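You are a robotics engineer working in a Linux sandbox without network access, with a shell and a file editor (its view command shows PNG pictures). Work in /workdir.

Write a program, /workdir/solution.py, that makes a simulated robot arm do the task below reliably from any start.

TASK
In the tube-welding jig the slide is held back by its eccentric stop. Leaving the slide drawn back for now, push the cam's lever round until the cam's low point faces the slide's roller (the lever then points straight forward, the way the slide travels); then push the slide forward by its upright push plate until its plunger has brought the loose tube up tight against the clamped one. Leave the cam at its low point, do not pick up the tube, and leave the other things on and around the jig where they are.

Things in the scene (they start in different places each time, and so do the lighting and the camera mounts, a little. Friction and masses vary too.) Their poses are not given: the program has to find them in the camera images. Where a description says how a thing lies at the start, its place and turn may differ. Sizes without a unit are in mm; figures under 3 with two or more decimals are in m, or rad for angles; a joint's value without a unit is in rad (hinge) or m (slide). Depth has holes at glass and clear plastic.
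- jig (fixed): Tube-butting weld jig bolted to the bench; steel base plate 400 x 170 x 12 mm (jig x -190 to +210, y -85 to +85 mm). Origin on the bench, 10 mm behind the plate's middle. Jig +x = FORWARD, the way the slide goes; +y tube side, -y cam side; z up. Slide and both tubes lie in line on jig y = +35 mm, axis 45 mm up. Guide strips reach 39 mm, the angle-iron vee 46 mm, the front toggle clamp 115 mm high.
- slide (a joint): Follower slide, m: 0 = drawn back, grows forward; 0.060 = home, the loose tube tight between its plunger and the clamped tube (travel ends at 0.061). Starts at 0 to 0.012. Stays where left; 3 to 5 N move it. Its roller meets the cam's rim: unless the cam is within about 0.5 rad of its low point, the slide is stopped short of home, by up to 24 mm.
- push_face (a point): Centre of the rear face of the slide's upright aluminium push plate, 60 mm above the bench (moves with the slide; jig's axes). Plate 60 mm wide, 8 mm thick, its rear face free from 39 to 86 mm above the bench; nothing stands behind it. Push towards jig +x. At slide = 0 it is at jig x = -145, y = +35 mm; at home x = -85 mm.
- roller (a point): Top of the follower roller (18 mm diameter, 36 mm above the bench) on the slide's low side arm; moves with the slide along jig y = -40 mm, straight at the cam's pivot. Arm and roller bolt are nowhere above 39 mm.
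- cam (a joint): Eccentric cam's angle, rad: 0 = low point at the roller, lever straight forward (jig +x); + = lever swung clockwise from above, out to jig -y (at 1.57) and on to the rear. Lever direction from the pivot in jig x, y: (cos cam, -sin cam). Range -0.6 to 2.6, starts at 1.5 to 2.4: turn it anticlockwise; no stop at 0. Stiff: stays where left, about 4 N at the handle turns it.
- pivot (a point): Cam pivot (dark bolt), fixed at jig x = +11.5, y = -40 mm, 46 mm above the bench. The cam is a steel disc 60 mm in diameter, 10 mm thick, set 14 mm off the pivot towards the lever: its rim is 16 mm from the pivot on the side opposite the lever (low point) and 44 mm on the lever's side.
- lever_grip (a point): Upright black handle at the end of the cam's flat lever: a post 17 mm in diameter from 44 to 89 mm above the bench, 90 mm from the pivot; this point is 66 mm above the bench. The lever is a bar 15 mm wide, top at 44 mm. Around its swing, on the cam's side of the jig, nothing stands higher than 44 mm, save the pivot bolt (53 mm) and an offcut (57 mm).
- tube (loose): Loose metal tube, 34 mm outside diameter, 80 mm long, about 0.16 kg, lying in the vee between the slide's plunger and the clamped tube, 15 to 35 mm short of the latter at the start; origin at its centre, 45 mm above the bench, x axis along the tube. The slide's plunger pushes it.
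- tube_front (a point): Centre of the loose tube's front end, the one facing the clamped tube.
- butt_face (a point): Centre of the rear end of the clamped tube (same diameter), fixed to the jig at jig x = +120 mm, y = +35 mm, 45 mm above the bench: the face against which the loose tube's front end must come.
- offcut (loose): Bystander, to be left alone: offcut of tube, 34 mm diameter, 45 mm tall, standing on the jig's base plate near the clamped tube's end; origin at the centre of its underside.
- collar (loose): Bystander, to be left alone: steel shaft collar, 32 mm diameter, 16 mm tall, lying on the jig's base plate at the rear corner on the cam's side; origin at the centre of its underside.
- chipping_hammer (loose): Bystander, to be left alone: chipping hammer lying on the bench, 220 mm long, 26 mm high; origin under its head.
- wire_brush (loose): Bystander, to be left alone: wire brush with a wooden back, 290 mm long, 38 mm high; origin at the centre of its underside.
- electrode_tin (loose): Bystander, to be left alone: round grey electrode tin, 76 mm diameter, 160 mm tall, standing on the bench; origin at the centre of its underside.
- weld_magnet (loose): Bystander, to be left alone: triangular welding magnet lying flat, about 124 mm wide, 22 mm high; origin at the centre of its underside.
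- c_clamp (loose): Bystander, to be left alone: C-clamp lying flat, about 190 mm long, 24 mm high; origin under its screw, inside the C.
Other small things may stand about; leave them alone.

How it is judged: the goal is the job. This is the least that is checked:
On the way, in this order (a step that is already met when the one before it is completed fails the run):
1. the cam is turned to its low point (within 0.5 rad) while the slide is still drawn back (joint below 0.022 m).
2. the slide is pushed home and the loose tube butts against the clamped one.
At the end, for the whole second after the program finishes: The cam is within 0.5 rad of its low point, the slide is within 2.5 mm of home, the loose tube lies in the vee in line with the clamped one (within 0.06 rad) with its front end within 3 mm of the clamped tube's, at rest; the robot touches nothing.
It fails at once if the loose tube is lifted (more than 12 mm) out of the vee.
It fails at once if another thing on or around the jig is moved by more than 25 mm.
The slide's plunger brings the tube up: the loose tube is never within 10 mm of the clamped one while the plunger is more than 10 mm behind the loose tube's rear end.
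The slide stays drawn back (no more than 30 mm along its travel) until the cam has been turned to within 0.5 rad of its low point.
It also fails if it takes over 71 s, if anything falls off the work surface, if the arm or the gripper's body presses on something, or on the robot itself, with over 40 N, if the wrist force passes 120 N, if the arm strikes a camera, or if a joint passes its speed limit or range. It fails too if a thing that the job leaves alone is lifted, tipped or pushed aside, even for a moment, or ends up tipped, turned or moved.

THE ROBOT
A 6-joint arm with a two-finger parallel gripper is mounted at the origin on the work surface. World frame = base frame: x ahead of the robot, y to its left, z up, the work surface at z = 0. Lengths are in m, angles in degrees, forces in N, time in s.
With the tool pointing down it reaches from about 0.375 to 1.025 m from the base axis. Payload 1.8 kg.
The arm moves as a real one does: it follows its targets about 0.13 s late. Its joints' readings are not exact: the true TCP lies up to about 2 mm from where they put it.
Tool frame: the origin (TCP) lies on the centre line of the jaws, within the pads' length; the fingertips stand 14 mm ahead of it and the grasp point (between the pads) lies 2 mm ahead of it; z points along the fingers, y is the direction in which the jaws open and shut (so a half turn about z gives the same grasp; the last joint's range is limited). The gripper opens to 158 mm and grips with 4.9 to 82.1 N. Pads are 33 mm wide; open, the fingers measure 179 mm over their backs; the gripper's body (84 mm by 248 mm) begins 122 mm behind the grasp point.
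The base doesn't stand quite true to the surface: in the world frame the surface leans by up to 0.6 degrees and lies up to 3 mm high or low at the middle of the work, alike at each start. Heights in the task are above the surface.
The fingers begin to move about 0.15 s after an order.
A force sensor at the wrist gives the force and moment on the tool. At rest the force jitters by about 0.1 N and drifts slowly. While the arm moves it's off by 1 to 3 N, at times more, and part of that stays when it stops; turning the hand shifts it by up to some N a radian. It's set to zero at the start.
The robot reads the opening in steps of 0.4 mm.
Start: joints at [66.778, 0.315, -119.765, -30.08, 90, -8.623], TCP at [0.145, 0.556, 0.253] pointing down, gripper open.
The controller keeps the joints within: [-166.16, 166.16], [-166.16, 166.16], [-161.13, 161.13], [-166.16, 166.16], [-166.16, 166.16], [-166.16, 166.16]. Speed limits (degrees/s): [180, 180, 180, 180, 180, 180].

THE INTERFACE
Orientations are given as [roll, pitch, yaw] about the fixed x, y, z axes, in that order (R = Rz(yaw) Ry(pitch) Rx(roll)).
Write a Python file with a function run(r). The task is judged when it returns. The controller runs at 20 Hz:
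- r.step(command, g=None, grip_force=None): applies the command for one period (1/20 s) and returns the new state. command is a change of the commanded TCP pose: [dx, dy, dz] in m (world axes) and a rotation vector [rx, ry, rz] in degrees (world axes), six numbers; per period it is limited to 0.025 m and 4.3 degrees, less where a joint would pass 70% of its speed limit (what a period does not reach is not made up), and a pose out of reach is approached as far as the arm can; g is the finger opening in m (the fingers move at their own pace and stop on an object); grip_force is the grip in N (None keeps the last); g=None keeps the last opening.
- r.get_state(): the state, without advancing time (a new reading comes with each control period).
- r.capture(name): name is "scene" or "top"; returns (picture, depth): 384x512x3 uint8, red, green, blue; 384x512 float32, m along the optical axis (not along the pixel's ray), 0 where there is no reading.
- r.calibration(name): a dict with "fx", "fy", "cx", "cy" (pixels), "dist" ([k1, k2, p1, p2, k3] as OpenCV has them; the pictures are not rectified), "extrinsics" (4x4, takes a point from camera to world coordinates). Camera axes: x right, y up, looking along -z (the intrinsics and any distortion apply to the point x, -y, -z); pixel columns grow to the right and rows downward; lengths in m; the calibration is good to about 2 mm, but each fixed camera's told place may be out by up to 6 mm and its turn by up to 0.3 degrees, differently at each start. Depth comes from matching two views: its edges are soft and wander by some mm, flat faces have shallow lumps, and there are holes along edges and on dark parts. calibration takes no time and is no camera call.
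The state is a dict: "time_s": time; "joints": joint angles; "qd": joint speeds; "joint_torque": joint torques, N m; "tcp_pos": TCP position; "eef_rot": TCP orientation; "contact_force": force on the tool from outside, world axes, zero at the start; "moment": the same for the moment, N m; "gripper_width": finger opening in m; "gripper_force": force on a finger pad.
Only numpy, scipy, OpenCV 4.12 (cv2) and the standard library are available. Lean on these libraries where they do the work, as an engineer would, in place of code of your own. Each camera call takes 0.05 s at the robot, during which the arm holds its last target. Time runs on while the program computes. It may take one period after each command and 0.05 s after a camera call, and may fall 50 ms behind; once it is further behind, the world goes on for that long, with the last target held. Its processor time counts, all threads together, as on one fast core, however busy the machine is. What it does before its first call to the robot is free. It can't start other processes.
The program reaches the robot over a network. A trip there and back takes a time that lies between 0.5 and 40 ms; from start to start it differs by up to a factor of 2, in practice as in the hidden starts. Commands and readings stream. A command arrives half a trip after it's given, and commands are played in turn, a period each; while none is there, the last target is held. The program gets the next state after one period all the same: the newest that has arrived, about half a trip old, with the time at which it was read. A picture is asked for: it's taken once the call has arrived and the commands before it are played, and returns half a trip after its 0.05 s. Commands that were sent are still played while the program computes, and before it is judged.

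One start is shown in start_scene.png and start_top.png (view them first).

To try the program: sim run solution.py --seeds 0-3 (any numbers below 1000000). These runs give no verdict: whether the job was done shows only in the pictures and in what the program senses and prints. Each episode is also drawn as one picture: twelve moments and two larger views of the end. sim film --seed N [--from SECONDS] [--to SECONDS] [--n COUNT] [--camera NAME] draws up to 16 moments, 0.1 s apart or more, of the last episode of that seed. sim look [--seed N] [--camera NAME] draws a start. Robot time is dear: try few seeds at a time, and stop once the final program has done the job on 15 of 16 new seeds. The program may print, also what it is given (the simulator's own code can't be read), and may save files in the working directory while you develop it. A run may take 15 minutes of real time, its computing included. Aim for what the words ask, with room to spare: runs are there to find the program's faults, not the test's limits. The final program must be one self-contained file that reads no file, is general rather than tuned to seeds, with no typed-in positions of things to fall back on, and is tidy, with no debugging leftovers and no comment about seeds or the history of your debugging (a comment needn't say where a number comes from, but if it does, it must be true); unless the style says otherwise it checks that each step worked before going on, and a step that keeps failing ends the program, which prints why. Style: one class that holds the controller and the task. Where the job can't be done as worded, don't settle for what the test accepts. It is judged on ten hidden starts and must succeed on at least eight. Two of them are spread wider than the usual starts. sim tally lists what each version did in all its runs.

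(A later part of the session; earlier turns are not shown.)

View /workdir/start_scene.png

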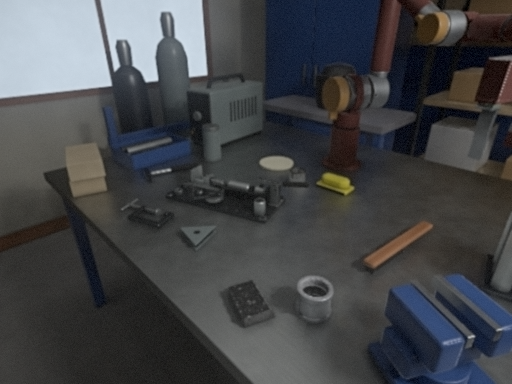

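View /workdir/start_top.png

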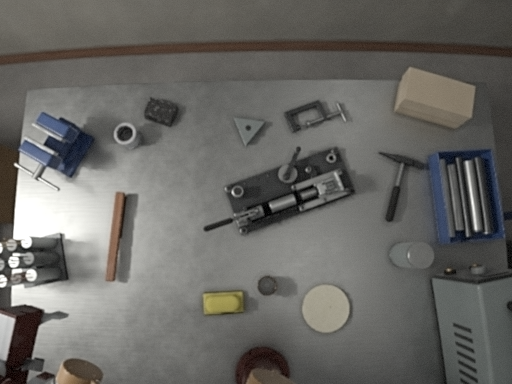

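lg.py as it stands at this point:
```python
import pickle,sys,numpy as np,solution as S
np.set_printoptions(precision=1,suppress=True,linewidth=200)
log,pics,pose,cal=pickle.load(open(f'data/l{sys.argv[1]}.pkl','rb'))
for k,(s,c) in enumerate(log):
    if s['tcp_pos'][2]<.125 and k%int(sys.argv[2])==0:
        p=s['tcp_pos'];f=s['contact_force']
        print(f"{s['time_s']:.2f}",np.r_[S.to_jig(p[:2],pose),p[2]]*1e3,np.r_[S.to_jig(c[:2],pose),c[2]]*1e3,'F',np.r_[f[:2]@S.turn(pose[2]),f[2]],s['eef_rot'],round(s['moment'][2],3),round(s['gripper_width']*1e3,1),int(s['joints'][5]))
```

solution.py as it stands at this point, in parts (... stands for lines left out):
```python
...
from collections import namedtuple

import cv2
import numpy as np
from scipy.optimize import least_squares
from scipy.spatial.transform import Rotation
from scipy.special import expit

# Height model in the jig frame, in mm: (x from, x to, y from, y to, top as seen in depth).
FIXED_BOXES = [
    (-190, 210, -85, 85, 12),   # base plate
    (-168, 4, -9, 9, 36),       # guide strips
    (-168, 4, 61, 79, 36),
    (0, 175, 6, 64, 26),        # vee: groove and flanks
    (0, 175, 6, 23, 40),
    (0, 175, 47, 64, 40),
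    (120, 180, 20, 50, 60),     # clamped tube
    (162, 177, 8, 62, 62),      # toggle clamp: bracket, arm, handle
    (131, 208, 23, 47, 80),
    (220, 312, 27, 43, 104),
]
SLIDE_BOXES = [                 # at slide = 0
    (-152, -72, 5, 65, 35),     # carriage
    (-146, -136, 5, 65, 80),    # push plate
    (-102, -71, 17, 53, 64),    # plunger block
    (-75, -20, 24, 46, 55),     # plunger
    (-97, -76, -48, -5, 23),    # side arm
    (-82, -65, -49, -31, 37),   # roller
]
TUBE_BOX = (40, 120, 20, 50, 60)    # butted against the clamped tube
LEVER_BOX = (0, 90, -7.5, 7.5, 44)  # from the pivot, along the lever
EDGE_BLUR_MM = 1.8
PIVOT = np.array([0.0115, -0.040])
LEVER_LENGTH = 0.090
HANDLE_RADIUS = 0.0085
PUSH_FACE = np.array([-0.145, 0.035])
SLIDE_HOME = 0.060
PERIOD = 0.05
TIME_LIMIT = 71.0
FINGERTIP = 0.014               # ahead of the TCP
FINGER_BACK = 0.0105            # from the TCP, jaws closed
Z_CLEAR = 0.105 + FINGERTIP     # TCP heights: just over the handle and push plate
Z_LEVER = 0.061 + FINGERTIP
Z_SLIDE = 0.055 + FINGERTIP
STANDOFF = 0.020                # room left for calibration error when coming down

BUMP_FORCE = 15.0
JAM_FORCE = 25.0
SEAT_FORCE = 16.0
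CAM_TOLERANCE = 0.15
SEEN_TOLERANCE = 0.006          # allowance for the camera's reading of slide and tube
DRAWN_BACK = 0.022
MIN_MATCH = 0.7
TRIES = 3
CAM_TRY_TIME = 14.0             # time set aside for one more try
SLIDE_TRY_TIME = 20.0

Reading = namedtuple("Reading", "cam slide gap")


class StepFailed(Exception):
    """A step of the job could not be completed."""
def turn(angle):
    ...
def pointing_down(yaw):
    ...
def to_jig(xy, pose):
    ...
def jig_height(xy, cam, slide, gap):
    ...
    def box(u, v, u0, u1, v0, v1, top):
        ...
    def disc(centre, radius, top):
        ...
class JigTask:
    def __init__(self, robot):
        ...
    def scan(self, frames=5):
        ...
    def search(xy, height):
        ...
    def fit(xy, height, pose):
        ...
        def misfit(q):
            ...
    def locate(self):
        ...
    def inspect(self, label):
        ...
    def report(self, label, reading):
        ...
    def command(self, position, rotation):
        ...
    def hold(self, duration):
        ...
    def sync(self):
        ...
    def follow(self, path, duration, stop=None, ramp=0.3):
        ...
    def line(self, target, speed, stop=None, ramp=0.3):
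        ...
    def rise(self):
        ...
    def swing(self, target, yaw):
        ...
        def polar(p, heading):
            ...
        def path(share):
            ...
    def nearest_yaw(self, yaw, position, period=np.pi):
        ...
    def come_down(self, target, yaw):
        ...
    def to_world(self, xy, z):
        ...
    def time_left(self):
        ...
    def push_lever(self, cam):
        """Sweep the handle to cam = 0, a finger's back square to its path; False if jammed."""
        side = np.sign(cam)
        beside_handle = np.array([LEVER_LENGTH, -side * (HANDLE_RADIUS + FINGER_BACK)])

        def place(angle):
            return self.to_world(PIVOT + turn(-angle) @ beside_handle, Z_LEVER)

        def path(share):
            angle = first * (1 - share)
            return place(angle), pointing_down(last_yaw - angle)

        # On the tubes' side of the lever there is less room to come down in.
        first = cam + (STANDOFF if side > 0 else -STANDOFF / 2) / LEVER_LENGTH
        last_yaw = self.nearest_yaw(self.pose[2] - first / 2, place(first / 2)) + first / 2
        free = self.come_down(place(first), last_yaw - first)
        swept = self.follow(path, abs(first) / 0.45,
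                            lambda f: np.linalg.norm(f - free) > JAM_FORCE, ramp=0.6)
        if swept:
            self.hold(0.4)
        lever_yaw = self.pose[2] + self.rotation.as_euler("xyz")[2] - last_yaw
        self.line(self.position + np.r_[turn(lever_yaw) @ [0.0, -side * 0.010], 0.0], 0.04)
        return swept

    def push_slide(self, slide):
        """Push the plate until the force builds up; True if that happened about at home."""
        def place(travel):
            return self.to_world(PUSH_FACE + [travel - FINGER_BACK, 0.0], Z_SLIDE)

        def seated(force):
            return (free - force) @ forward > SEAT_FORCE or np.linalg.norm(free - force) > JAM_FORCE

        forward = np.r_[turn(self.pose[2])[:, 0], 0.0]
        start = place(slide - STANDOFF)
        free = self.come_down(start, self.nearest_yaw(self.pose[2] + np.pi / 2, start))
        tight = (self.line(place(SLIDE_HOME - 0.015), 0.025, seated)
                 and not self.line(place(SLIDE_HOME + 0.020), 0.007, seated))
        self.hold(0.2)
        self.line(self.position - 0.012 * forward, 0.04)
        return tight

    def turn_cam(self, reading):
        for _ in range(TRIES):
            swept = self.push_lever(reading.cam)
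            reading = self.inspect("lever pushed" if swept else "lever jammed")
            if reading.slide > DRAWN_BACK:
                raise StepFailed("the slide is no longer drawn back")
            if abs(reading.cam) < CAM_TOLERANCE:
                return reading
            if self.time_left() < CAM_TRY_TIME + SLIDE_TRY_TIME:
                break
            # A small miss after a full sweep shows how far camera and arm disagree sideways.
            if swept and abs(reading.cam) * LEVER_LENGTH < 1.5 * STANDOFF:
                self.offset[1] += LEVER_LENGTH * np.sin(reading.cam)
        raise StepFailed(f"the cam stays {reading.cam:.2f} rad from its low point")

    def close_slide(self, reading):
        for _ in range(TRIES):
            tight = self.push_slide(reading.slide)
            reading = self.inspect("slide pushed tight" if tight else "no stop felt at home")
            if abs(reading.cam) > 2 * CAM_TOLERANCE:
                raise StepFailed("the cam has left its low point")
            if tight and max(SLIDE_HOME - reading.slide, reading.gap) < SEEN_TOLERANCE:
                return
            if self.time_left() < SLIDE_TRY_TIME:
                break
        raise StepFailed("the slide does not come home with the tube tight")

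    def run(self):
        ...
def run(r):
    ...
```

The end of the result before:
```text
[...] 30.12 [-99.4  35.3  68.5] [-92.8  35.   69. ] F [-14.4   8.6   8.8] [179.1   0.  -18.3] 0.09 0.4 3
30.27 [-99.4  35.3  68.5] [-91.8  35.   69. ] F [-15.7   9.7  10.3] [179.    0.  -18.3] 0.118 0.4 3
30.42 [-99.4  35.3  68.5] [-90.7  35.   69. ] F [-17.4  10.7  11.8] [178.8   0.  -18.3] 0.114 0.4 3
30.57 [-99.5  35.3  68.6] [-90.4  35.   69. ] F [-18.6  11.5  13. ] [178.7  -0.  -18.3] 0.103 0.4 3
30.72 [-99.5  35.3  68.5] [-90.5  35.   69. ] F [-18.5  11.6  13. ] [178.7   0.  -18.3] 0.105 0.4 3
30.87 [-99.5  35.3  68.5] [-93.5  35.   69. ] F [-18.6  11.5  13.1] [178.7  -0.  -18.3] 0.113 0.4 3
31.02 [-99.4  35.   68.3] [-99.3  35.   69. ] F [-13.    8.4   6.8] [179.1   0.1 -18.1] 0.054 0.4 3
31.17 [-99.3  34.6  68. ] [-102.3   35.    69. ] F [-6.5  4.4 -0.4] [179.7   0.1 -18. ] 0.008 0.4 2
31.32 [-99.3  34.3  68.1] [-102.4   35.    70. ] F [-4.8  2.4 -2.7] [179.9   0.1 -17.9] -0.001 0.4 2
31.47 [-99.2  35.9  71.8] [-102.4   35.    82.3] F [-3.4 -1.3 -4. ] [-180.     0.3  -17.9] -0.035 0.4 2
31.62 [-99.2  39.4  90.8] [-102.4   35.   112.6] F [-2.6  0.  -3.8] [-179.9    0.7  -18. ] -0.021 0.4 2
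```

```bash
cd /workdir; python3 - <<'E'
s=open('solution.py').read()
def rep(a,b):
    global s
    assert s.count(a)==1,a
    s=s.replace(a,b)
rep("STANDOFF = 0.020                # room left for calibration error when coming down\n","STANDOFF = 0.024                # room left for calibration error and the arm's give\n")
rep("SEAT_FORCE = 16.0","SEAT_FORCE = 14.0")
rep("CAM_TOLERANCE = 0.15\n","CAM_AIM = 0.10                  # the lever is pushed again if it is further off than this\nCAM_LIMIT = 0.25                # the job does not go on if it stays further off than this\n")
rep("[0.0, -side * 0.010]","[0.0, -side * 0.016]")
rep("self.position - 0.012 * forward","self.position - STANDOFF * forward")
rep("place(SLIDE_HOME + 0.020)","place(SLIDE_HOME + STANDOFF)")
rep("""            if abs(reading.cam) < CAM_TOLERANCE:
                return reading
            if self.time_left() < CAM_TRY_TIME + SLIDE_TRY_TIME:
""","""            if abs(reading.cam) < CAM_AIM or self.time_left() < CAM_TRY_TIME + SLIDE_TRY_TIME:
""")
rep("""        raise StepFailed(f"the cam stays {reading.cam:.2f} rad from its low point")
""","""        if abs(reading.cam) > CAM_LIMIT:
            raise StepFailed(f"the cam stays {reading.cam:.2f} rad from its low point")
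        return reading
""")
rep("2 * CAM_TOLERANCE","CAM_LIMIT + CAM_AIM")
rep("CAM_TRY_TIME = 14.0 ","CAM_TRY_TIME = 16.0 ")
open('solution.py','w').write(s)
E
sed 's/s.t.run()/s.t.offset+=[0.003,-0.008];s.t.run()/' tail.txt | cat solution.py - > devA.py
sed 's/s.t.run()/s.t.offset+=[0.006,0.013];s.t.run()/' tail.txt | cat solution.py - > devB.py
sim run devA.py --seeds 0; sim run devB.py --seeds 1; python3 lg.py 4174553 8 | head -40; echo; python3 lg.py 3992286 6
```

```text
seed 0: ran (48.71 s, 1.27 s of it while the program computed)
  peaks (forces smoothed over 0.04 s; joint_speed as a share of its limit): {'wrist_N': 20.41, 'joint_speed': 0.31}
  printed:
    0.5 s, start: cam 2.276 rad, slide 8.7 mm, tube gap 20.4 mm
    18.3 s, lever pushed: cam 0.203 rad, slide 8.4 mm, tube gap 21.5 mm
    30.2 s, lever pushed: cam -0.029 rad, slide 6.8 mm, tube gap 22.0 mm
    46.6 s, slide pushed tight: cam -0.034 rad, slide 56.9 mm, tube gap 0.7 mm
    Done: the cam is at its low point and the tube is tight.
    4174553 [0.52899111 0.04365916 1.25435615]
seed 0 drawn, picture: /workdir/pics/film_11_0.png
1 run
seed 1: ran (46.54 s, 1.27 s of it while the program computed)
  peaks (forces smoothed over 0.04 s; joint_speed as a share of its limit): {'wrist_N': 22.96, 'joint_speed': 0.42}
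  printed:
    0.5 s, start: cam 1.886 rad, slide 1.7 mm, tube gap 19.6 mm
    16.6 s, lever pushed: cam -0.126 rad, slide 1.0 mm, tube gap 19.8 mm
    29.5 s, lever pushed: cam -0.021 rad, slide 1.5 mm, tube gap 20.3 mm
    44.5 s, slide pushed tight: cam -0.037 rad, slide 58.5 mm, tube gap 1.5 mm
    Done: the cam is at its low point and the tube is tight.
    3992286 [0.53045746 0.02489167 1.96226986]
seed 1 drawn, picture: /workdir/pics/film_12_1.png
1 run
6.42 [-70.5 -82.8 118.9] [-70.6 -83.  119. ] F [-1.5 -0.5 -1.2] [180.    0.  -73.8] -0.008 0.4 60
6.83 [-70.6 -82.6 110.6] [-70.6 -83.  108. ] F [-1.6 -0.9 -1.1] [179.9   0.  -73.8] -0.005 0.4 60
7.22 [-70.5 -82.7  94.7] [-70.6 -83.   92. ] F [-1.3 -0.5 -1.2] [180.    0.  -73.8] 0.004 0.4 60
7.62 [-70.5 -82.7  78.8] [-70.6 -83.   76.6] F [-1.4 -0.3 -1.7] [180.    0.  -73.8] -0.012 0.4 60
8.03 [-70.4 -82.7  74.7] [-70.6 -83.   75. ] F [-1.5 -0.6 -1.3] [180.    0.  -73.8] -0.01 0.4 60
8.43 [-70.5 -82.1  73.1] [-69.  -86.6  75. ] F [-1.9  0.2 -1.2] [179.9   0.1 -72.5] -0.002 0.4 59
8.82 [-66.9 -96.5  73.8] [ -61.2 -100.3   75. ] F [-1.8  4.4  1.1] [-180.   -0.  -64.] 0.063 0.4 50
9.22 [ -57.5 -108.7   72.7] [ -50.6 -113.    75. ] F [-3.   4.8  0.2] [179.9   0.1 -53.7] 0.077 0.4 41
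9.62 [ -45.9 -119.5   72.2] [ -37.9 -123.6   75. ] F [-3.2  3.2  0.3] [179.8   0.1 -43.4] 0.072 0.4 32
10.03 [ -32.6 -128.3   71.8] [ -23.5 -131.8   75. ] F [-3.3  3.9 -1.7] [179.8   0.1 -33.1] 0.069 0.4 23
10.43 [ -17.8 -134.7   71.7] [  -7.9 -137.2   75. ] F [-4.5  2.9 -0.7] [179.7   0.2 -22.8] 0.078 0.4 13
10.82 [  -2.  -138.2   71.7] [   8.4 -139.8   75. ] F [-5.9  2.3 -1.2] [179.7   0.2 -12.5] 0.064 0.4 5
11.22 [  14.  -139.    71.7] [  24.9 -139.4   75. ] F [-5.   1.6 -1.4] [179.7   0.2  -2.2] 0.075 0.4 -3
11.62 [  30.  -137.1   71.8] [  41.1 -136.    75. ] F [-5.3 -1.2 -3.4] [179.7   0.2   8.1] 0.043 0.4 -12
12.03 [  46.  -132.5   72.3] [  56.5 -129.8   75. ] F [-3.8 -4.5 -5.8] [179.7   0.1  18.4] 0.039 0.4 -21
12.43 [  60.4 -126.1   72.3] [  70.5 -121.    75. ] F [-4.9 -0.2 -2. ] [179.7   0.2  28.7] 0.058 0.4 -30
12.82 [  74.7 -116.8   72.2] [  82.6 -109.8   75. ] F [-1.6 -5.3 -0.7] [179.9   0.2  39. ] 0.031 0.4 -39
13.22 [  87.1 -104.2   72.5] [ 92.6 -96.6  75. ] F [ 1.5 -7.2 -2.8] [179.9  -0.   49.4] -0.006 0.4 -48
13.62 [ 96.8 -89.6  73. ] [100.  -81.8  75. ] F [ 3.9 -6.6 -3.7] [180.   -0.2  59.7] -0.012 0.4 -57
14.03 [103.6 -74.5  73.4] [104.2 -68.5  75. ] F [ 5.5 -5.9 -3. ] [180.   -0.4  69.3] -0.039 0.4 -66
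14.43 [102.9 -71.1  73.2] [104.5 -67.   75. ] F [ 0.9 -3.8 -0.5] [180.   -0.2  71.5] -0.012 0.4 -68
14.82 [103.2 -69.8  73.3] [104.5 -68.6  75. ] F [ 2.4 -4.7 -2.1] [180.   -0.2  71.6] -0.012 0.4 -68
15.22 [105.9 -79.   74.9] [104.5 -82.4  75. ] F [-0.1 -0.3 -1. ] [179.9  -0.1  72. ] 0.007 0.4 -69
15.62 [103.3 -78.5  79.3] [104.5 -83.   97.6] F [-0.4 -0.6 -3.8] [-179.3    0.3   71.9] 0.011 0.4 -69
22.15 [ 85.  -90.4 119.6] [ 86.2 -87.5 119. ] F [-0.3 -0.4 -1.3] [179.9  -0.   45. ] -0.002 0.4 -44
22.55 [ 84.7 -89.6 118.9] [ 85.4 -88.6 119. ] F [-0.2 -0.6 -1. ] [180.  -0.  45.] -0.007 0.4 -44
22.95 [ 84.2 -87.9 117.4] [ 86.2 -87.5 118.9] F [-0.2 -0.2 -1.2] [-179.9    0.1   44.8] -0.007 0.4 -43
23.35 [ 85.4 -87.7 109.8] [ 86.2 -87.5 106. ] F [-0.2 -0.3 -1.3] [180.   -0.   44.9] 0.005 0.4 -43
23.75 [ 86.1 -87.3  92.8] [ 86.2 -87.5  90. ] F [-0.3 -0.1 -0.9] [-180.    0.   45.] 0.003 0.4 -43
24.15 [ 86.  -87.2  77. ] [ 86.2 -87.5  75.6] F [-0.2 -0.2 -1.1] [-180.    0.   45.] -0.004 0.4 -43
24.55 [ 86.1 -87.4  74.7] [ 86.2 -87.5  75. ] F [-0.4 -0.5 -1.1] [-180.    0.   45.] -0.007 0.4 -43
24.95 [ 87.7 -84.3  73.3] [ 89.5 -83.2  75. ] F [-0.4 -0.5 -1.2] [-179.9    0.1   46.9] -0.015 0.4 -45
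25.35 [ 95.8 -70.7  71.1] [ 97.6 -69.3  75. ] F [-0.9  0.5 -0.9] [-179.7    0.2   56.3] -0.006 0.4 -53
25.75 [100.4 -57.1  71.6] [103.2 -54.2  75. ] F [-1.8 -3.5 -3.1] [-179.9    0.3   66.4] 0.022 0.4 -63
26.15 [103.4 -49.1  73.8] [104.5 -48.9  75. ] F [-2.3 -4.2 -4.3] [-180.     0.1   71.7] 0.039 0.4 -67
26.55 [104.1 -48.8  74.6] [104.5 -48.9  75. ] F [-2.7 -3.9 -4.3] [180.    0.1  71.8] 0.044 0.4 -67
26.95 [109.1 -55.3  78. ] [104.5 -59.9  75. ] F [-0.9 -0.6 -0.2] [179.7  -0.5  72.1] 0.001 0.4 -68
27.35 [105.5 -63.5  74.8] [104.5 -64.9  78.3] F [-0.3 -0.1 -1.2] [-179.9   -0.    71.9] 0.012 0.4 -68
34.24 [-169.4   46.6  121. ] [-169.7   45.1  119.1] F [-1.1 -0.7 -2.3] [-179.9    0.3  -18.1] 0.013 0.4 -6
34.64 [-169.7   45.   119.2] [-169.7   45.1  119. ] F [-0.9 -0.8 -1. ] [-180.    -0.   -18.1] -0.006 0.4 -6

5.30 [-46.1 -93.7 123. ] [-47.  -92.6 120.6] F [-0.4  0.8 -1.2] [179.9   0.2 -11. ] 0.004 0.4 4
5.60 [-48.  -91.7 118.9] [-47.8 -91.8 119. ] F [ 0.1  0.6 -1.1] [180.    0.  -10.9] 0.005 0.4 4
5.90 [-48.1 -91.9 116.6] [-47.8 -91.8 114. ] F [ 0.1  0.9 -0.9] [180.   -0.1 -10.9] -0.01 0.4 4
6.20 [-47.8 -91.3 104.2] [-47.8 -91.8 102. ] F [ 0.4  0.8 -1. ] [180.    0.1 -10.9] -0.012 0.4 4
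6.50 [-47.9 -91.4  92.4] [-47.8 -91.8  90. ] F [-0.5  0.6 -1.4] [180.    0.  -10.9] 0.013 0.4 4
6.80 [-47.8 -91.5  80.4] [-47.8 -91.8  78.1] F [ 0.3  0.8 -1.9] [180.    0.  -10.9] -0.007 0.4 4
7.10 [-47.8 -91.5  74.6] [-47.8 -91.8  75. ] F [-0.1  0.7 -1.1] [180.    0.  -10.9] -0.003 0.4 4
7.40 [-47.8 -91.6  74.7] [-47.7 -91.8  75. ] F [-0.2  0.8 -1.1] [180.    0.  -10.9] -0.023 0.4 4
7.70 [-47.5 -91.1  73.5] [-43.8 -95.6  75. ] F [-1.1  1.3 -1.1] [180.    0.1  -9. ] 0.001 0.4 2
8.00 [-38.8 -98.9  73.8] [ -34.4 -103.    75. ] F [ 0.3  1.  -0.8] [180.   -0.   -2.1] 0.002 0.4 -3
8.30 [ -31.7 -104.5   74.1] [ -23.7 -109.2   75. ] F [-2.6  4.2  0.8] [179.6  -0.1   5.5] -0.043 0.4 -9
8.60 [ -21.1 -109.1   73.9] [ -12.3 -114.    75. ] F [-2.7  6.7  2. ] [179.5   0.1  13.2] -0.019 0.4 -16
8.90 [ -10.7 -112.    73.8] [  -0.4 -117.2   75. ] F [-4.8 10.1  3.8] [179.3   0.2  20.9] 0.013 0.4 -23
9.20 [   0.9 -115.4   73.5] [  11.9 -118.8   75. ] F [-5.1  3.9 -1.2] [179.4   0.3  28.5] -0.036 0.4 -29
9.50 [  13.7 -117.8   72.9] [  24.3 -118.7   75. ] F [-5.3  2.1  1.5] [179.6   0.3  36.3] -0.02 0.4 -36
9.80 [  26.  -115.8   72.1] [  36.5 -117.    75. ] F [-6.4  2.1  2. ] [179.7   0.5  44. ] 0.003 0.4 -43
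10.10 [  37.9 -112.4   71.7] [  48.4 -113.6   75. ] F [-6.8  0.9 -0.4] [179.8   0.6  51.7] 0.03 0.4 -49
10.40 [  49.6 -108.1   71.7] [  59.7 -108.7   75. ] F [-6.6  0.3 -1.8] [179.9   0.6  59.4] 0.005 0.4 -56
10.70 [  60.4 -102.5   72. ] [  70.3 -102.3   75. ] F [-6.7 -0.1 -1.4] [179.9   0.6  67.1] 0.048 0.4 -63
11.00 [ 70.4 -95.7  72.4] [ 79.9 -94.5  75. ] F [-6.9 -0.9 -1.7] [179.9   0.6  74.9] 0.038 0.4 -70
11.30 [ 79.5 -87.7  72.9] [ 88.4 -85.6  75. ] F [-5.4 -1.8 -1.8] [179.9   0.5  82.6] 0.045 0.4 -77
11.60 [ 87.3 -78.4  73.3] [ 95.6 -75.5  75. ] F [-5.2 -2.1 -2.2] [179.9   0.5  90.3] 0.074 0.4 -85
11.90 [ 92.8 -67.9  73.6] [101.5 -64.6  75. ] F [-6.5 -3.1 -1.7] [180.    0.6  98. ] 0.115 0.4 -92
12.20 [ 98.5 -57.3  74.1] [105.7 -53.1  75. ] F [-4.5 -4.1 -1.5] [179.9   0.5 105.7] 0.093 0.4 -100
12.50 [101.6 -48.9  74.4] [107.4 -46.3  75. ] F [-3.7 -3.8 -1.2] [179.9   0.4 111.3] 0.087 0.4 -105
12.80 [102.  -47.8  74.4] [107.5 -46.   75. ] F [-3.9 -4.2 -1.8] [179.9   0.4 112.2] 0.069 0.4 -106
13.10 [102.  -47.8  74.4] [107.5 -46.1  75. ] F [-4.  -4.2 -1.8] [179.9   0.4 112.2] 0.096 0.4 -106
13.40 [105.6 -50.9  74.6] [107.5 -55.   75. ] F [-0.4  0.4 -1.5] [179.8   0.1 112.4] -0.024 0.4 -106
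13.70 [107.2 -61.3  74.9] [107.5 -62.   75. ] F [-0.2 -0.2 -1.5] [179.9   0.1 112.4] -0.001 0.4 -106
14.00 [108.6 -58.   81.6] [107.5 -62.   97.6] F [-0.3  0.5 -3.3] [-179.4   -0.2  112.4] 0.016 0.4 -106
20.81 [ 99.9   3.9 120. ] [ 99.6   3.1 119. ] F [ 0.1  1.  -1.7] [179.8   0.  -52.7] -0.014 0.4 56
21.11 [ 99.4   3.2 119.4] [ 99.6   3.1 119. ] F [ 0.2  0.7 -1.2] [-180.    -0.   -52.7] 0.014 0.4 56
21.41 [ 99.6   3.4 118.7] [ 99.5   3.2 119.1] F [ 0.1  0.7 -1.1] [180.    0.  -52.7] -0.002 0.4 56
21.71 [ 99.6   3.5 118.3] [ 99.6   3.1 119. ] F [ 0.2  0.6 -1.1] [179.9   0.1 -52.7] -0.018 0.4 56
22.01 [ 99.5   3.1 116. ] [ 99.6   3.1 114. ] F [ 0.3  0.6 -1.2] [-180.     0.   -52.7] -0.001 0.4 56
22.31 [ 99.6   3.5 104. ] [ 99.6   3.1 102. ] F [-0.1  0.3 -1.2] [179.9   0.1 -52.7] 0.002 0.4 56
22.61 [99.5  3.3 92.2] [99.6  3.1 90. ] F [ 0.1  0.4 -0.8] [180.    0.  -52.7] -0.004 0.4 56
22.91 [99.6  3.3 80.2] [99.6  3.1 78.1] F [ 0.1  0.2 -1. ] [180.    0.  -52.7] -0.014 0.4 56
23.21 [99.6  3.4 74.4] [99.6  3.1 75. ] F [ 0.2  0.4 -1.1] [180.    0.  -52.7] -0.018 0.4 56
23.51 [99.5  3.3 74.5] [99.7  3.  75. ] F [ 0.1  0.5 -1.1] [180.    0.  -52.7] -0.006 0.4 56
23.81 [100.6   3.5  72.7] [101.9  -1.7  75. ] F [-0.4  1.7 -1.8] [179.8   0.1 -55. ] -0.005 0.4 58
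24.11 [103.6  -8.3  74. ] [105.8 -12.5  75. ] F [1.3 4.5 2.4] [-179.9   -0.1  -61.6] -0.045 0.4 65
24.41 [105.9 -16.1  73.6] [107.4 -19.   75. ] F [0.5 4.3 2.1] [180.   -0.1 -66.9] -0.073 0.4 71
24.71 [106.4 -17.8  73.7] [107.5 -19.3  75. ] F [-2.1  4.1 -1.2] [179.8  -0.1 -67.6] -0.067 0.4 72
25.01 [106.9 -18.2  73.8] [107.5 -19.2  75. ] F [-3.1  3.9 -2.2] [179.9  -0.1 -67.6] -0.096 0.4 72
25.31 [111.3 -15.6  73.5] [107.5 -10.3  75. ] F [ 1.1  0.1 -0.5] [179.9   0.5 -67.4] -0.016 0.4 72
25.61 [110.7  -4.2  74.1] [107.5  -3.3  75. ] F [ 0.6  0.6 -1.2] [179.9   0.2 -67.3] -0.022 0.4 72
25.91 [108.9  -0.2  84.3] [107.5  -3.3  97.6] F [ 0.4  0.8 -3.3] [179.8   0.1 -67.6] -0.016 0.4 72
33.64 [-172.7   35.9  119.4] [-172.    36.7  119. ] F [-0.3  0.5 -0.9] [179.9   0.   22.5] -0.003 0.4 -45
33.94 [-172.2   36.6  118.8] [-172.    36.7  119. ] F [-0.3  0.7 -1.1] [179.9   0.   22.5] -0.013 0.4 -45
34.24 [-172.2   36.7  118.6] [-172.1   36.6  118.9] F [-0.3  0.6 -1. ] [180.   -0.   22.4] -0.012 0.4 -45
34.54 [-172.2   36.6  118.7] [-172.    36.7  119. ] F [-0.4  0.5 -0.9] [180.   -0.   22.4] -0.0 0.4 -45
34.84 [-171.1   37.7  114.5] [-172.    36.7  112. ] F [-0.6  1.3 -1.4] [-179.9    0.1   22.4] -0.007 0.4 -45
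35.14 [-171.5   37.3  102.2] [-172.    36.7  100. ] F [-0.8  0.6 -0.9] [-179.9    0.1   22.4] 0.007 0.4 -45
35.44 [-171.7   37.1   90.3] [-172.    36.7   88. ] F [ 0.   0.1 -0.6] [-179.9    0.    22.4] -0.005 0.4 -45
35.74 [-171.8   37.    78.4] [-172.    36.7   76. ] F [-0.5  0.5 -1. ] [-180.     0.    22.4] -0.013 0.4 -45
36.04 [-171.5   37.3   68.7] [-172.    36.7   69. ] F [-0.2  0.7 -1.4] [-179.9    0.1   22.4] 0.013 0.4 -45
36.34 [-171.9   37.    68.7] [-172.    36.7   69. ] F [-0.3  0.6 -1.1] [-180.     0.    22.4] 0.001 0.4 -45
36.64 [-170.2   38.6   67.3] [-167.7   36.7   69. ] F [-0.4  0.9 -0.9] [-179.9    0.1   22.3] -0.007 0.4 -45
36.94 [-162.8   38.5   67.2] [-160.2   36.7   69. ] F [-0.2  0.7 -0.9] [-179.9    0.1   22.2] -0.003 0.4 -45
37.24 [-155.    38.3   68.2] [-152.7   36.7   69. ] F [-3.5  1.6 -3.5] [180.    0.2  22.4] -0.023 0.4 -44
37.54 [-147.    37.6   68.6] [-145.1   36.7   69. ] F [-3.3  2.5 -2.7] [180.    0.1  22.4] 0.001 0.4 -43
37.84 [-139.3   37.    68.8] [-137.6   36.7   69. ] F [-3.6  3.3 -1.6] [-180.     0.    22.4] -0.009 0.4 -43
38.14 [-131.8   37.    68.8] [-130.1   36.7   69. ] F [-3.2  3.7 -0.8] [-180.     0.    22.4] -0.019 0.4 -42
38.44 [-124.1   36.8   68.8] [-122.6   36.7   69. ] F [-2.7  3.1 -0.5] [-180.     0.    22.4] -0.016 0.4 -42
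38.74 [-116.8   36.8   68.9] [-115.1   36.7   69. ] F [-3.8  3.1 -0.2] [-180.    -0.    22.4] 0.009 0.4 -41
39.04 [-109.2   36.8   68.9] [-107.6   36.7   69. ] F [-3.3  2.9  0.1] [-180.    -0.    22.4] -0.011 0.4 -41
39.34 [-105.1   36.9   68.9] [-104.5   36.7   69. ] F [-6.1  1.  -2.7] [180.    0.   22.4] -0.065 0.4 -40
39.64 [-105.1   36.9   69. ] [-102.9   36.7   69. ] F [-10.2  -2.   -7.7] [179.9   0.   22.3] -0.12 0.4 -40
39.94 [-105.    37.    69.3] [-101.2   36.7   69. ] F [-15.8  -5.5 -14.6] [179.7   0.1  22.2] -0.166 0.4 -40
40.24 [-105.1   37.    69.3] [-102.7   36.7   69. ] F [-16.   -5.7 -14.9] [179.6   0.1  22.2] -0.174 0.4 -40
40.54 [-105.2   35.7   69.8] [-114.2   36.7   69. ] F [-1.3  2.8 -2.3] [-180.    -0.3   22.7] -0.012 0.4 -40
40.84 [-119.8   35.3   69.3] [-124.6   36.7   69. ] F [-0.7  0.7 -1. ] [-179.9   -0.2   22.6] 0.012 0.4 -42
41.14 [-123.3   38.2   68.3] [-125.2   36.7   76.1] F [-0.6 -0.2 -2.3] [-179.6    0.3   22.4] -0.011 0.4 -42
41.44 [-123.5   38.3  115.8] [-125.2   36.7  137.3] F [-0.3  1.   0. ] [-179.6    0.3   22.4] -0.009 0.4 -42
```

```bash
cd /workdir; python3 - <<'E'
s=open('solution.py').read()
def rep(a,b):
    global s
    assert s.count(a)==1,a
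    s=s.replace(a,b)
rep("place(SLIDE_HOME - 0.015)","place(SLIDE_HOME - STANDOFF)")
rep("SLIDE_TRY_TIME = 20.0","SLIDE_TRY_TIME = 23.0")
for a,b in((-152,-72),(-146,-136),(-102,-71),(-75,-20),(-97,-76),(-82,-65)): rep(f"({a}, {b},",f"({a-2}, {b-2},")
rep("# Height model in the jig frame, in mm: (x from, x to, y from, y to, top as seen in depth).","# The jig as it appears in depth, in its own frame, in mm: (x from, x to, y from, y to, top).")
open('solution.py','w').write(s)
E
sim run solution.py --seeds 100-105
```

```text
seed 100: ran (39.32 s, 0.76 s of it while the program computed)
  peaks (forces smoothed over 0.04 s; joint_speed as a share of its limit): {'wrist_N': 16.33, 'joint_speed': 0.26}
  printed:
    0.5 s, start: cam 2.004 rad, slide 11.7 mm, tube gap 19.3 mm
    17.4 s, lever pushed: cam 0.073 rad, slide 10.4 mm, tube gap 19.6 mm
    37.3 s, slide pushed tight: cam 0.095 rad, slide 60.7 mm, tube gap 0.9 mm
    Done: the cam is at its low point and the tube is tight.
seed 101: ran (49.55 s, 1.12 s of it while the program computed)
  peaks (forces smoothed over 0.04 s; joint_speed as a share of its limit): {'wrist_N': 20.89, 'joint_speed': 0.34}
  printed:
    0.5 s, start: cam 2.277 rad, slide 3.5 mm, tube gap 17.8 mm
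    17.7 s, lever pushed: cam 0.106 rad, slide 2.4 mm, tube gap 19.8 mm
    29.1 s, lever pushed: cam -0.053 rad, slide 2.2 mm, tube gap 19.1 mm
    47.5 s, slide pushed tight: cam -0.060 rad, slide 59.4 mm, tube gap 0.5 mm
    Done: the cam is at its low point and the tube is tight.
seed 102: ran (48.77 s, 1.19 s of it while the program computed)
  peaks (forces smoothed over 0.04 s; joint_speed as a share of its limit): {'wrist_N': 22.87, 'joint_speed': 0.33}
  printed:
    0.5 s, start: cam 1.893 rad, slide 10.2 mm, tube gap 17.8 mm
    17.0 s, lever pushed: cam 0.109 rad, slide 9.6 mm, tube gap 17.9 mm
    28.8 s, lever pushed: cam -0.016 rad, slide 9.7 mm, tube gap 19.3 mm
    46.7 s, slide pushed tight: cam -0.028 rad, slide 60.8 mm, tube gap 0.4 mm
    Done: the cam is at its low point and the tube is tight.
seed 103: ran (35.48 s, 0.82 s of it while the program computed)
  peaks (forces smoothed over 0.04 s; joint_speed as a share of its limit): {'wrist_N': 22.8, 'joint_speed': 0.36}
  printed:
    0.5 s, start: cam 1.636 rad, slide 9.2 mm, tube gap 29.5 mm
    16.6 s, lever pushed: cam 0.065 rad, slide 9.3 mm, tube gap 29.0 mm
    33.5 s, slide pushed tight: cam 0.085 rad, slide 59.0 mm, tube gap 0.8 mm
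    Done: the cam is at its low point and the tube is tight.
seed 104: ran (38.84 s, 1.03 s of it while the program computed)
  peaks (forces smoothed over 0.04 s; joint_speed as a share of its limit): {'wrist_N': 21.24, 'joint_speed': 0.27}
  printed:
    0.5 s, start: cam 2.168 rad, slide 6.0 mm, tube gap 17.8 mm
    18.1 s, lever pushed: cam -0.030 rad, slide 5.5 mm, tube gap 18.8 mm
    36.8 s, slide pushed tight: cam -0.024 rad, slide 61.3 mm, tube gap -0.9 mm
    Done: the cam is at its low point and the tube is tight.
seed 105: ran (47.53 s, 1.22 s of it while the program computed)
  peaks (forces smoothed over 0.04 s; joint_speed as a share of its limit): {'wrist_N': 22.32, 'joint_speed': 0.33}
  printed:
    0.5 s, start: cam 1.694 rad, slide 4.4 mm, tube gap 15.3 mm
    16.3 s, lever pushed: cam 0.150 rad, slide 3.4 mm, tube gap 16.6 mm
    28.1 s, lever pushed: cam -0.025 rad, slide 4.9 mm, tube gap 15.9 mm
    45.5 s, slide pushed tight: cam -0.026 rad, slide 59.1 mm, tube gap 1.4 mm
    Done: the cam is at its low point and the tube is tight.
seed 100 drawn, picture: /workdir/pics/film_18_100.png
seed 101 drawn, picture: /workdir/pics/film_18_101.png
seed 102 drawn, picture: /workdir/pics/film_18_102.png
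seed 103 drawn, picture: /workdir/pics/film_18_103.png
seed 104 drawn, picture: /workdir/pics/film_18_104.png
seed 105 drawn, picture: /workdir/pics/film_18_105.png
6 run
```

```bash
cd /workdir; sim run solution.py --seeds 106-115 | grep -v drawn; sim tally; python3 - <<'E'
import cv2,glob,numpy as np
ims=[]
for s in range(100,116):
    im=cv2.imread(glob.glob(f'pics/film_*_{s}.png')[0])[820:1000,160:440]
    im=cv2.resize(im,None,fx=1.75,fy=1.75,interpolation=cv2.INTER_CUBIC);cv2.putText(im,str(s),(5,20),0,.6,(0,255,255),2);ims.append(im)
cv2.imwrite('pics/ends.png',np.vstack([np.hstack(ims[i:i+4]) for i in range(0,16,4)]))
E
```

View /workdir/pics/ends.png

```text
seed 106: ran (37.83 s, 0.93 s of it while the program computed)
  peaks (forces smoothed over 0.04 s; joint_speed as a share of its limit): {'wrist_N': 22.58, 'joint_speed': 0.31}
  printed:
    0.5 s, start: cam 1.651 rad, slide 9.1 mm, tube gap 28.6 mm
    16.8 s, lever pushed: cam 0.074 rad, slide 8.9 mm, tube gap 29.0 mm
    35.8 s, slide pushed tight: cam 0.084 rad, slide 61.4 mm, tube gap -0.1 mm
    Done: the cam is at its low point and the tube is tight.
seed 107: ran (37.5 s, 1.0 s of it while the program computed)
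  peaks (forces smoothed over 0.04 s; joint_speed as a share of its limit): {'wrist_N': 23.72, 'joint_speed': 0.36}
  printed:
    0.5 s, start: cam 1.576 rad, slide 4.6 mm, tube gap 26.8 mm
    16.4 s, lever pushed: cam 0.019 rad, slide 5.5 mm, tube gap 26.6 mm
    35.5 s, slide pushed tight: cam 0.023 rad, slide 60.1 mm, tube gap 0.5 mm
    Done: the cam is at its low point and the tube is tight.
seed 108: ran (38.71 s, 1.01 s of it while the program computed)
  peaks (forces smoothed over 0.04 s; joint_speed as a share of its limit): {'wrist_N': 23.79, 'joint_speed': 0.29}
  printed:
    0.5 s, start: cam 1.578 rad, slide 0.5 mm, tube gap 27.2 mm
    17.0 s, lever pushed: cam 0.085 rad, slide -1.0 mm, tube gap 28.6 mm
    36.6 s, slide pushed tight: cam 0.078 rad, slide 58.0 mm, tube gap 0.7 mm
    Done: the cam is at its low point and the tube is tight.
seed 109: ran (38.61 s, 0.76 s of it while the program computed)
  peaks (forces smoothed over 0.04 s; joint_speed as a share of its limit): {'wrist_N': 23.0, 'joint_speed': 0.31}
  printed:
    0.5 s, start: cam 1.702 rad, slide 5.9 mm, tube gap 30.7 mm
    16.6 s, lever pushed: cam 0.029 rad, slide 5.8 mm, tube gap 31.3 mm
    36.6 s, slide pushed tight: cam 0.028 rad, slide 59.5 mm, tube gap 1.0 mm
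    Done: the cam is at its low point and the tube is tight.
seed 110: ran (38.39 s, 1.04 s of it while the program computed)
  peaks (forces smoothed over 0.04 s; joint_speed as a share of its limit): {'wrist_N': 20.76, 'joint_speed': 0.33}
  printed:
    0.5 s, start: cam 2.234 rad, slide 4.8 mm, tube gap 32.5 mm
    17.8 s, lever pushed: cam -0.090 rad, slide 5.1 mm, tube gap 33.1 mm
    36.4 s, slide pushed tight: cam -0.080 rad, slide 61.7 mm, tube gap -0.4 mm
    Done: the cam is at its low point and the tube is tight.
seed 111: ran (38.17 s, 1.17 s of it while the program computed)
  peaks (forces smoothed over 0.04 s; joint_speed as a share of its limit): {'wrist_N': 21.85, 'joint_speed': 0.34}
  printed:
    0.5 s, start: cam 1.617 rad, slide 8.3 mm, tube gap 18.7 mm
    16.6 s, lever pushed: cam 0.033 rad, slide 9.2 mm, tube gap 17.3 mm
    36.1 s, slide pushed tight: cam 0.034 rad, slide 61.8 mm, tube gap -0.2 mm
    Done: the cam is at its low point and the tube is tight.
seed 112: ran (37.17 s, 0.92 s of it while the program computed)
  peaks (forces smoothed over 0.04 s; joint_speed as a share of its limit): {'wrist_N': 18.17, 'joint_speed': 0.27}
  printed:
    0.5 s, start: cam 1.909 rad, slide 1.0 mm, tube gap 17.4 mm
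    17.1 s, lever pushed: cam 0.030 rad, slide -0.3 mm, tube gap 17.4 mm
    35.1 s, slide pushed tight: cam 0.024 rad, slide 61.8 mm, tube gap 0.1 mm
    Done: the cam is at its low point and the tube is tight.
seed 113: ran (50.77 s, 1.36 s of it while the program computed)
  peaks (forces smoothed over 0.04 s; joint_speed as a share of its limit): {'wrist_N': 21.91, 'joint_speed': 0.34}
  printed:
    0.5 s, start: cam 2.383 rad, slide 8.1 mm, tube gap 24.8 mm
    18.5 s, lever pushed: cam 0.142 rad, slide 6.5 mm, tube gap 25.8 mm
    30.4 s, lever pushed: cam -0.025 rad, slide 6.7 mm, tube gap 25.6 mm
    48.8 s, slide pushed tight: cam -0.019 rad, slide 59.6 mm, tube gap 0.0 mm
    Done: the cam is at its low point and the tube is tight.
seed 114: ran (38.14 s, 0.79 s of it while the program computed)
  peaks (forces smoothed over 0.04 s; joint_speed as a share of its limit): {'wrist_N': 21.96, 'joint_speed': 0.36}
  printed:
    0.5 s, start: cam 2.071 rad, slide 7.5 mm, tube gap 24.3 mm
    17.2 s, lever pushed: cam 0.004 rad, slide 7.6 mm, tube gap 24.9 mm
    36.1 s, slide pushed tight: cam -0.002 rad, slide 60.2 mm, tube gap 0.8 mm
    Done: the cam is at its low point and the tube is tight.
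seed 115: ran (36.58 s, 1.12 s of it while the program computed)
  peaks (forces smoothed over 0.04 s; joint_speed as a share of its limit): {'wrist_N': 22.39, 'joint_speed': 0.37}
  printed:
    0.5 s, start: cam 1.660 rad, slide 0.0 mm, tube gap 22.3 mm
    16.5 s, lever pushed: cam -0.021 rad, slide 0.6 mm, tube gap 22.8 mm
    34.4 s, slide pushed tight: cam -0.023 rad, slide 61.3 mm, tube gap -1.0 mm
    Done: the cam is at its low point and the tube is tight.
10 run
version 1, grab.py: 8 runs, on seeds 0-7; peak wrist force 3 N, highest fall 0 mm, largest shift of a thing to be left alone 0 mm
version 2, dev.py: 2 runs, on seeds 0-1; peak wrist force 26 N, highest fall 0 mm, largest shift of a thing to be left alone 0 mm
version 3, devA.py: 1 runs, on seeds 0; peak wrist force 20 N, highest fall 0 mm, largest shift of a thing to be left alone 0 mm
version 4, devB.py: 1 runs, on seeds 1; peak wrist force 23 N, highest fall 0 mm, largest shift of a thing to be left alone 0 mm
version 5, solution.py as it stands: 16 runs, on seeds 100-115; peak wrist force 24 N, highest fall 0 mm, largest shift of a thing to be left alone 0 mm
```

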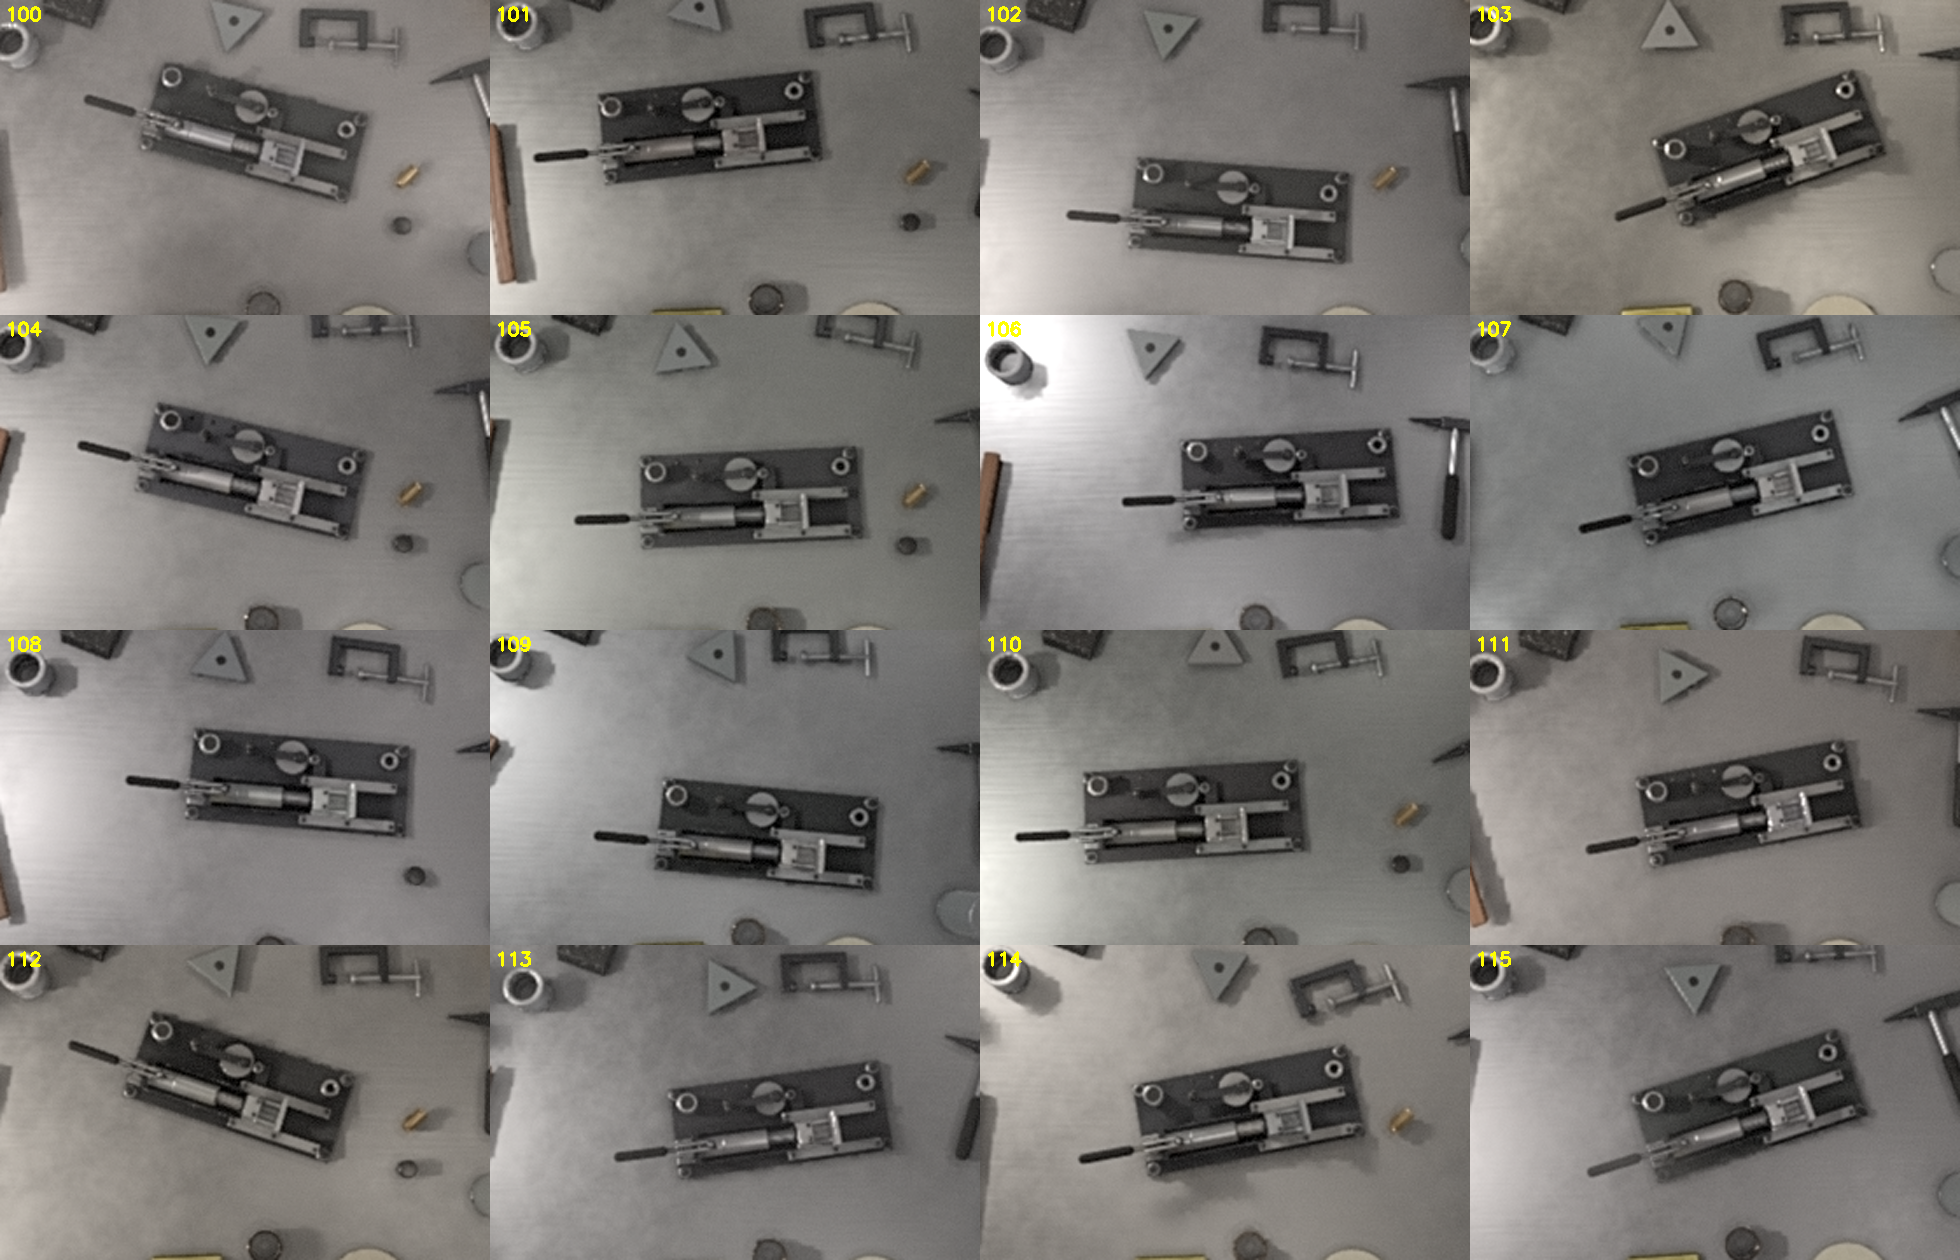

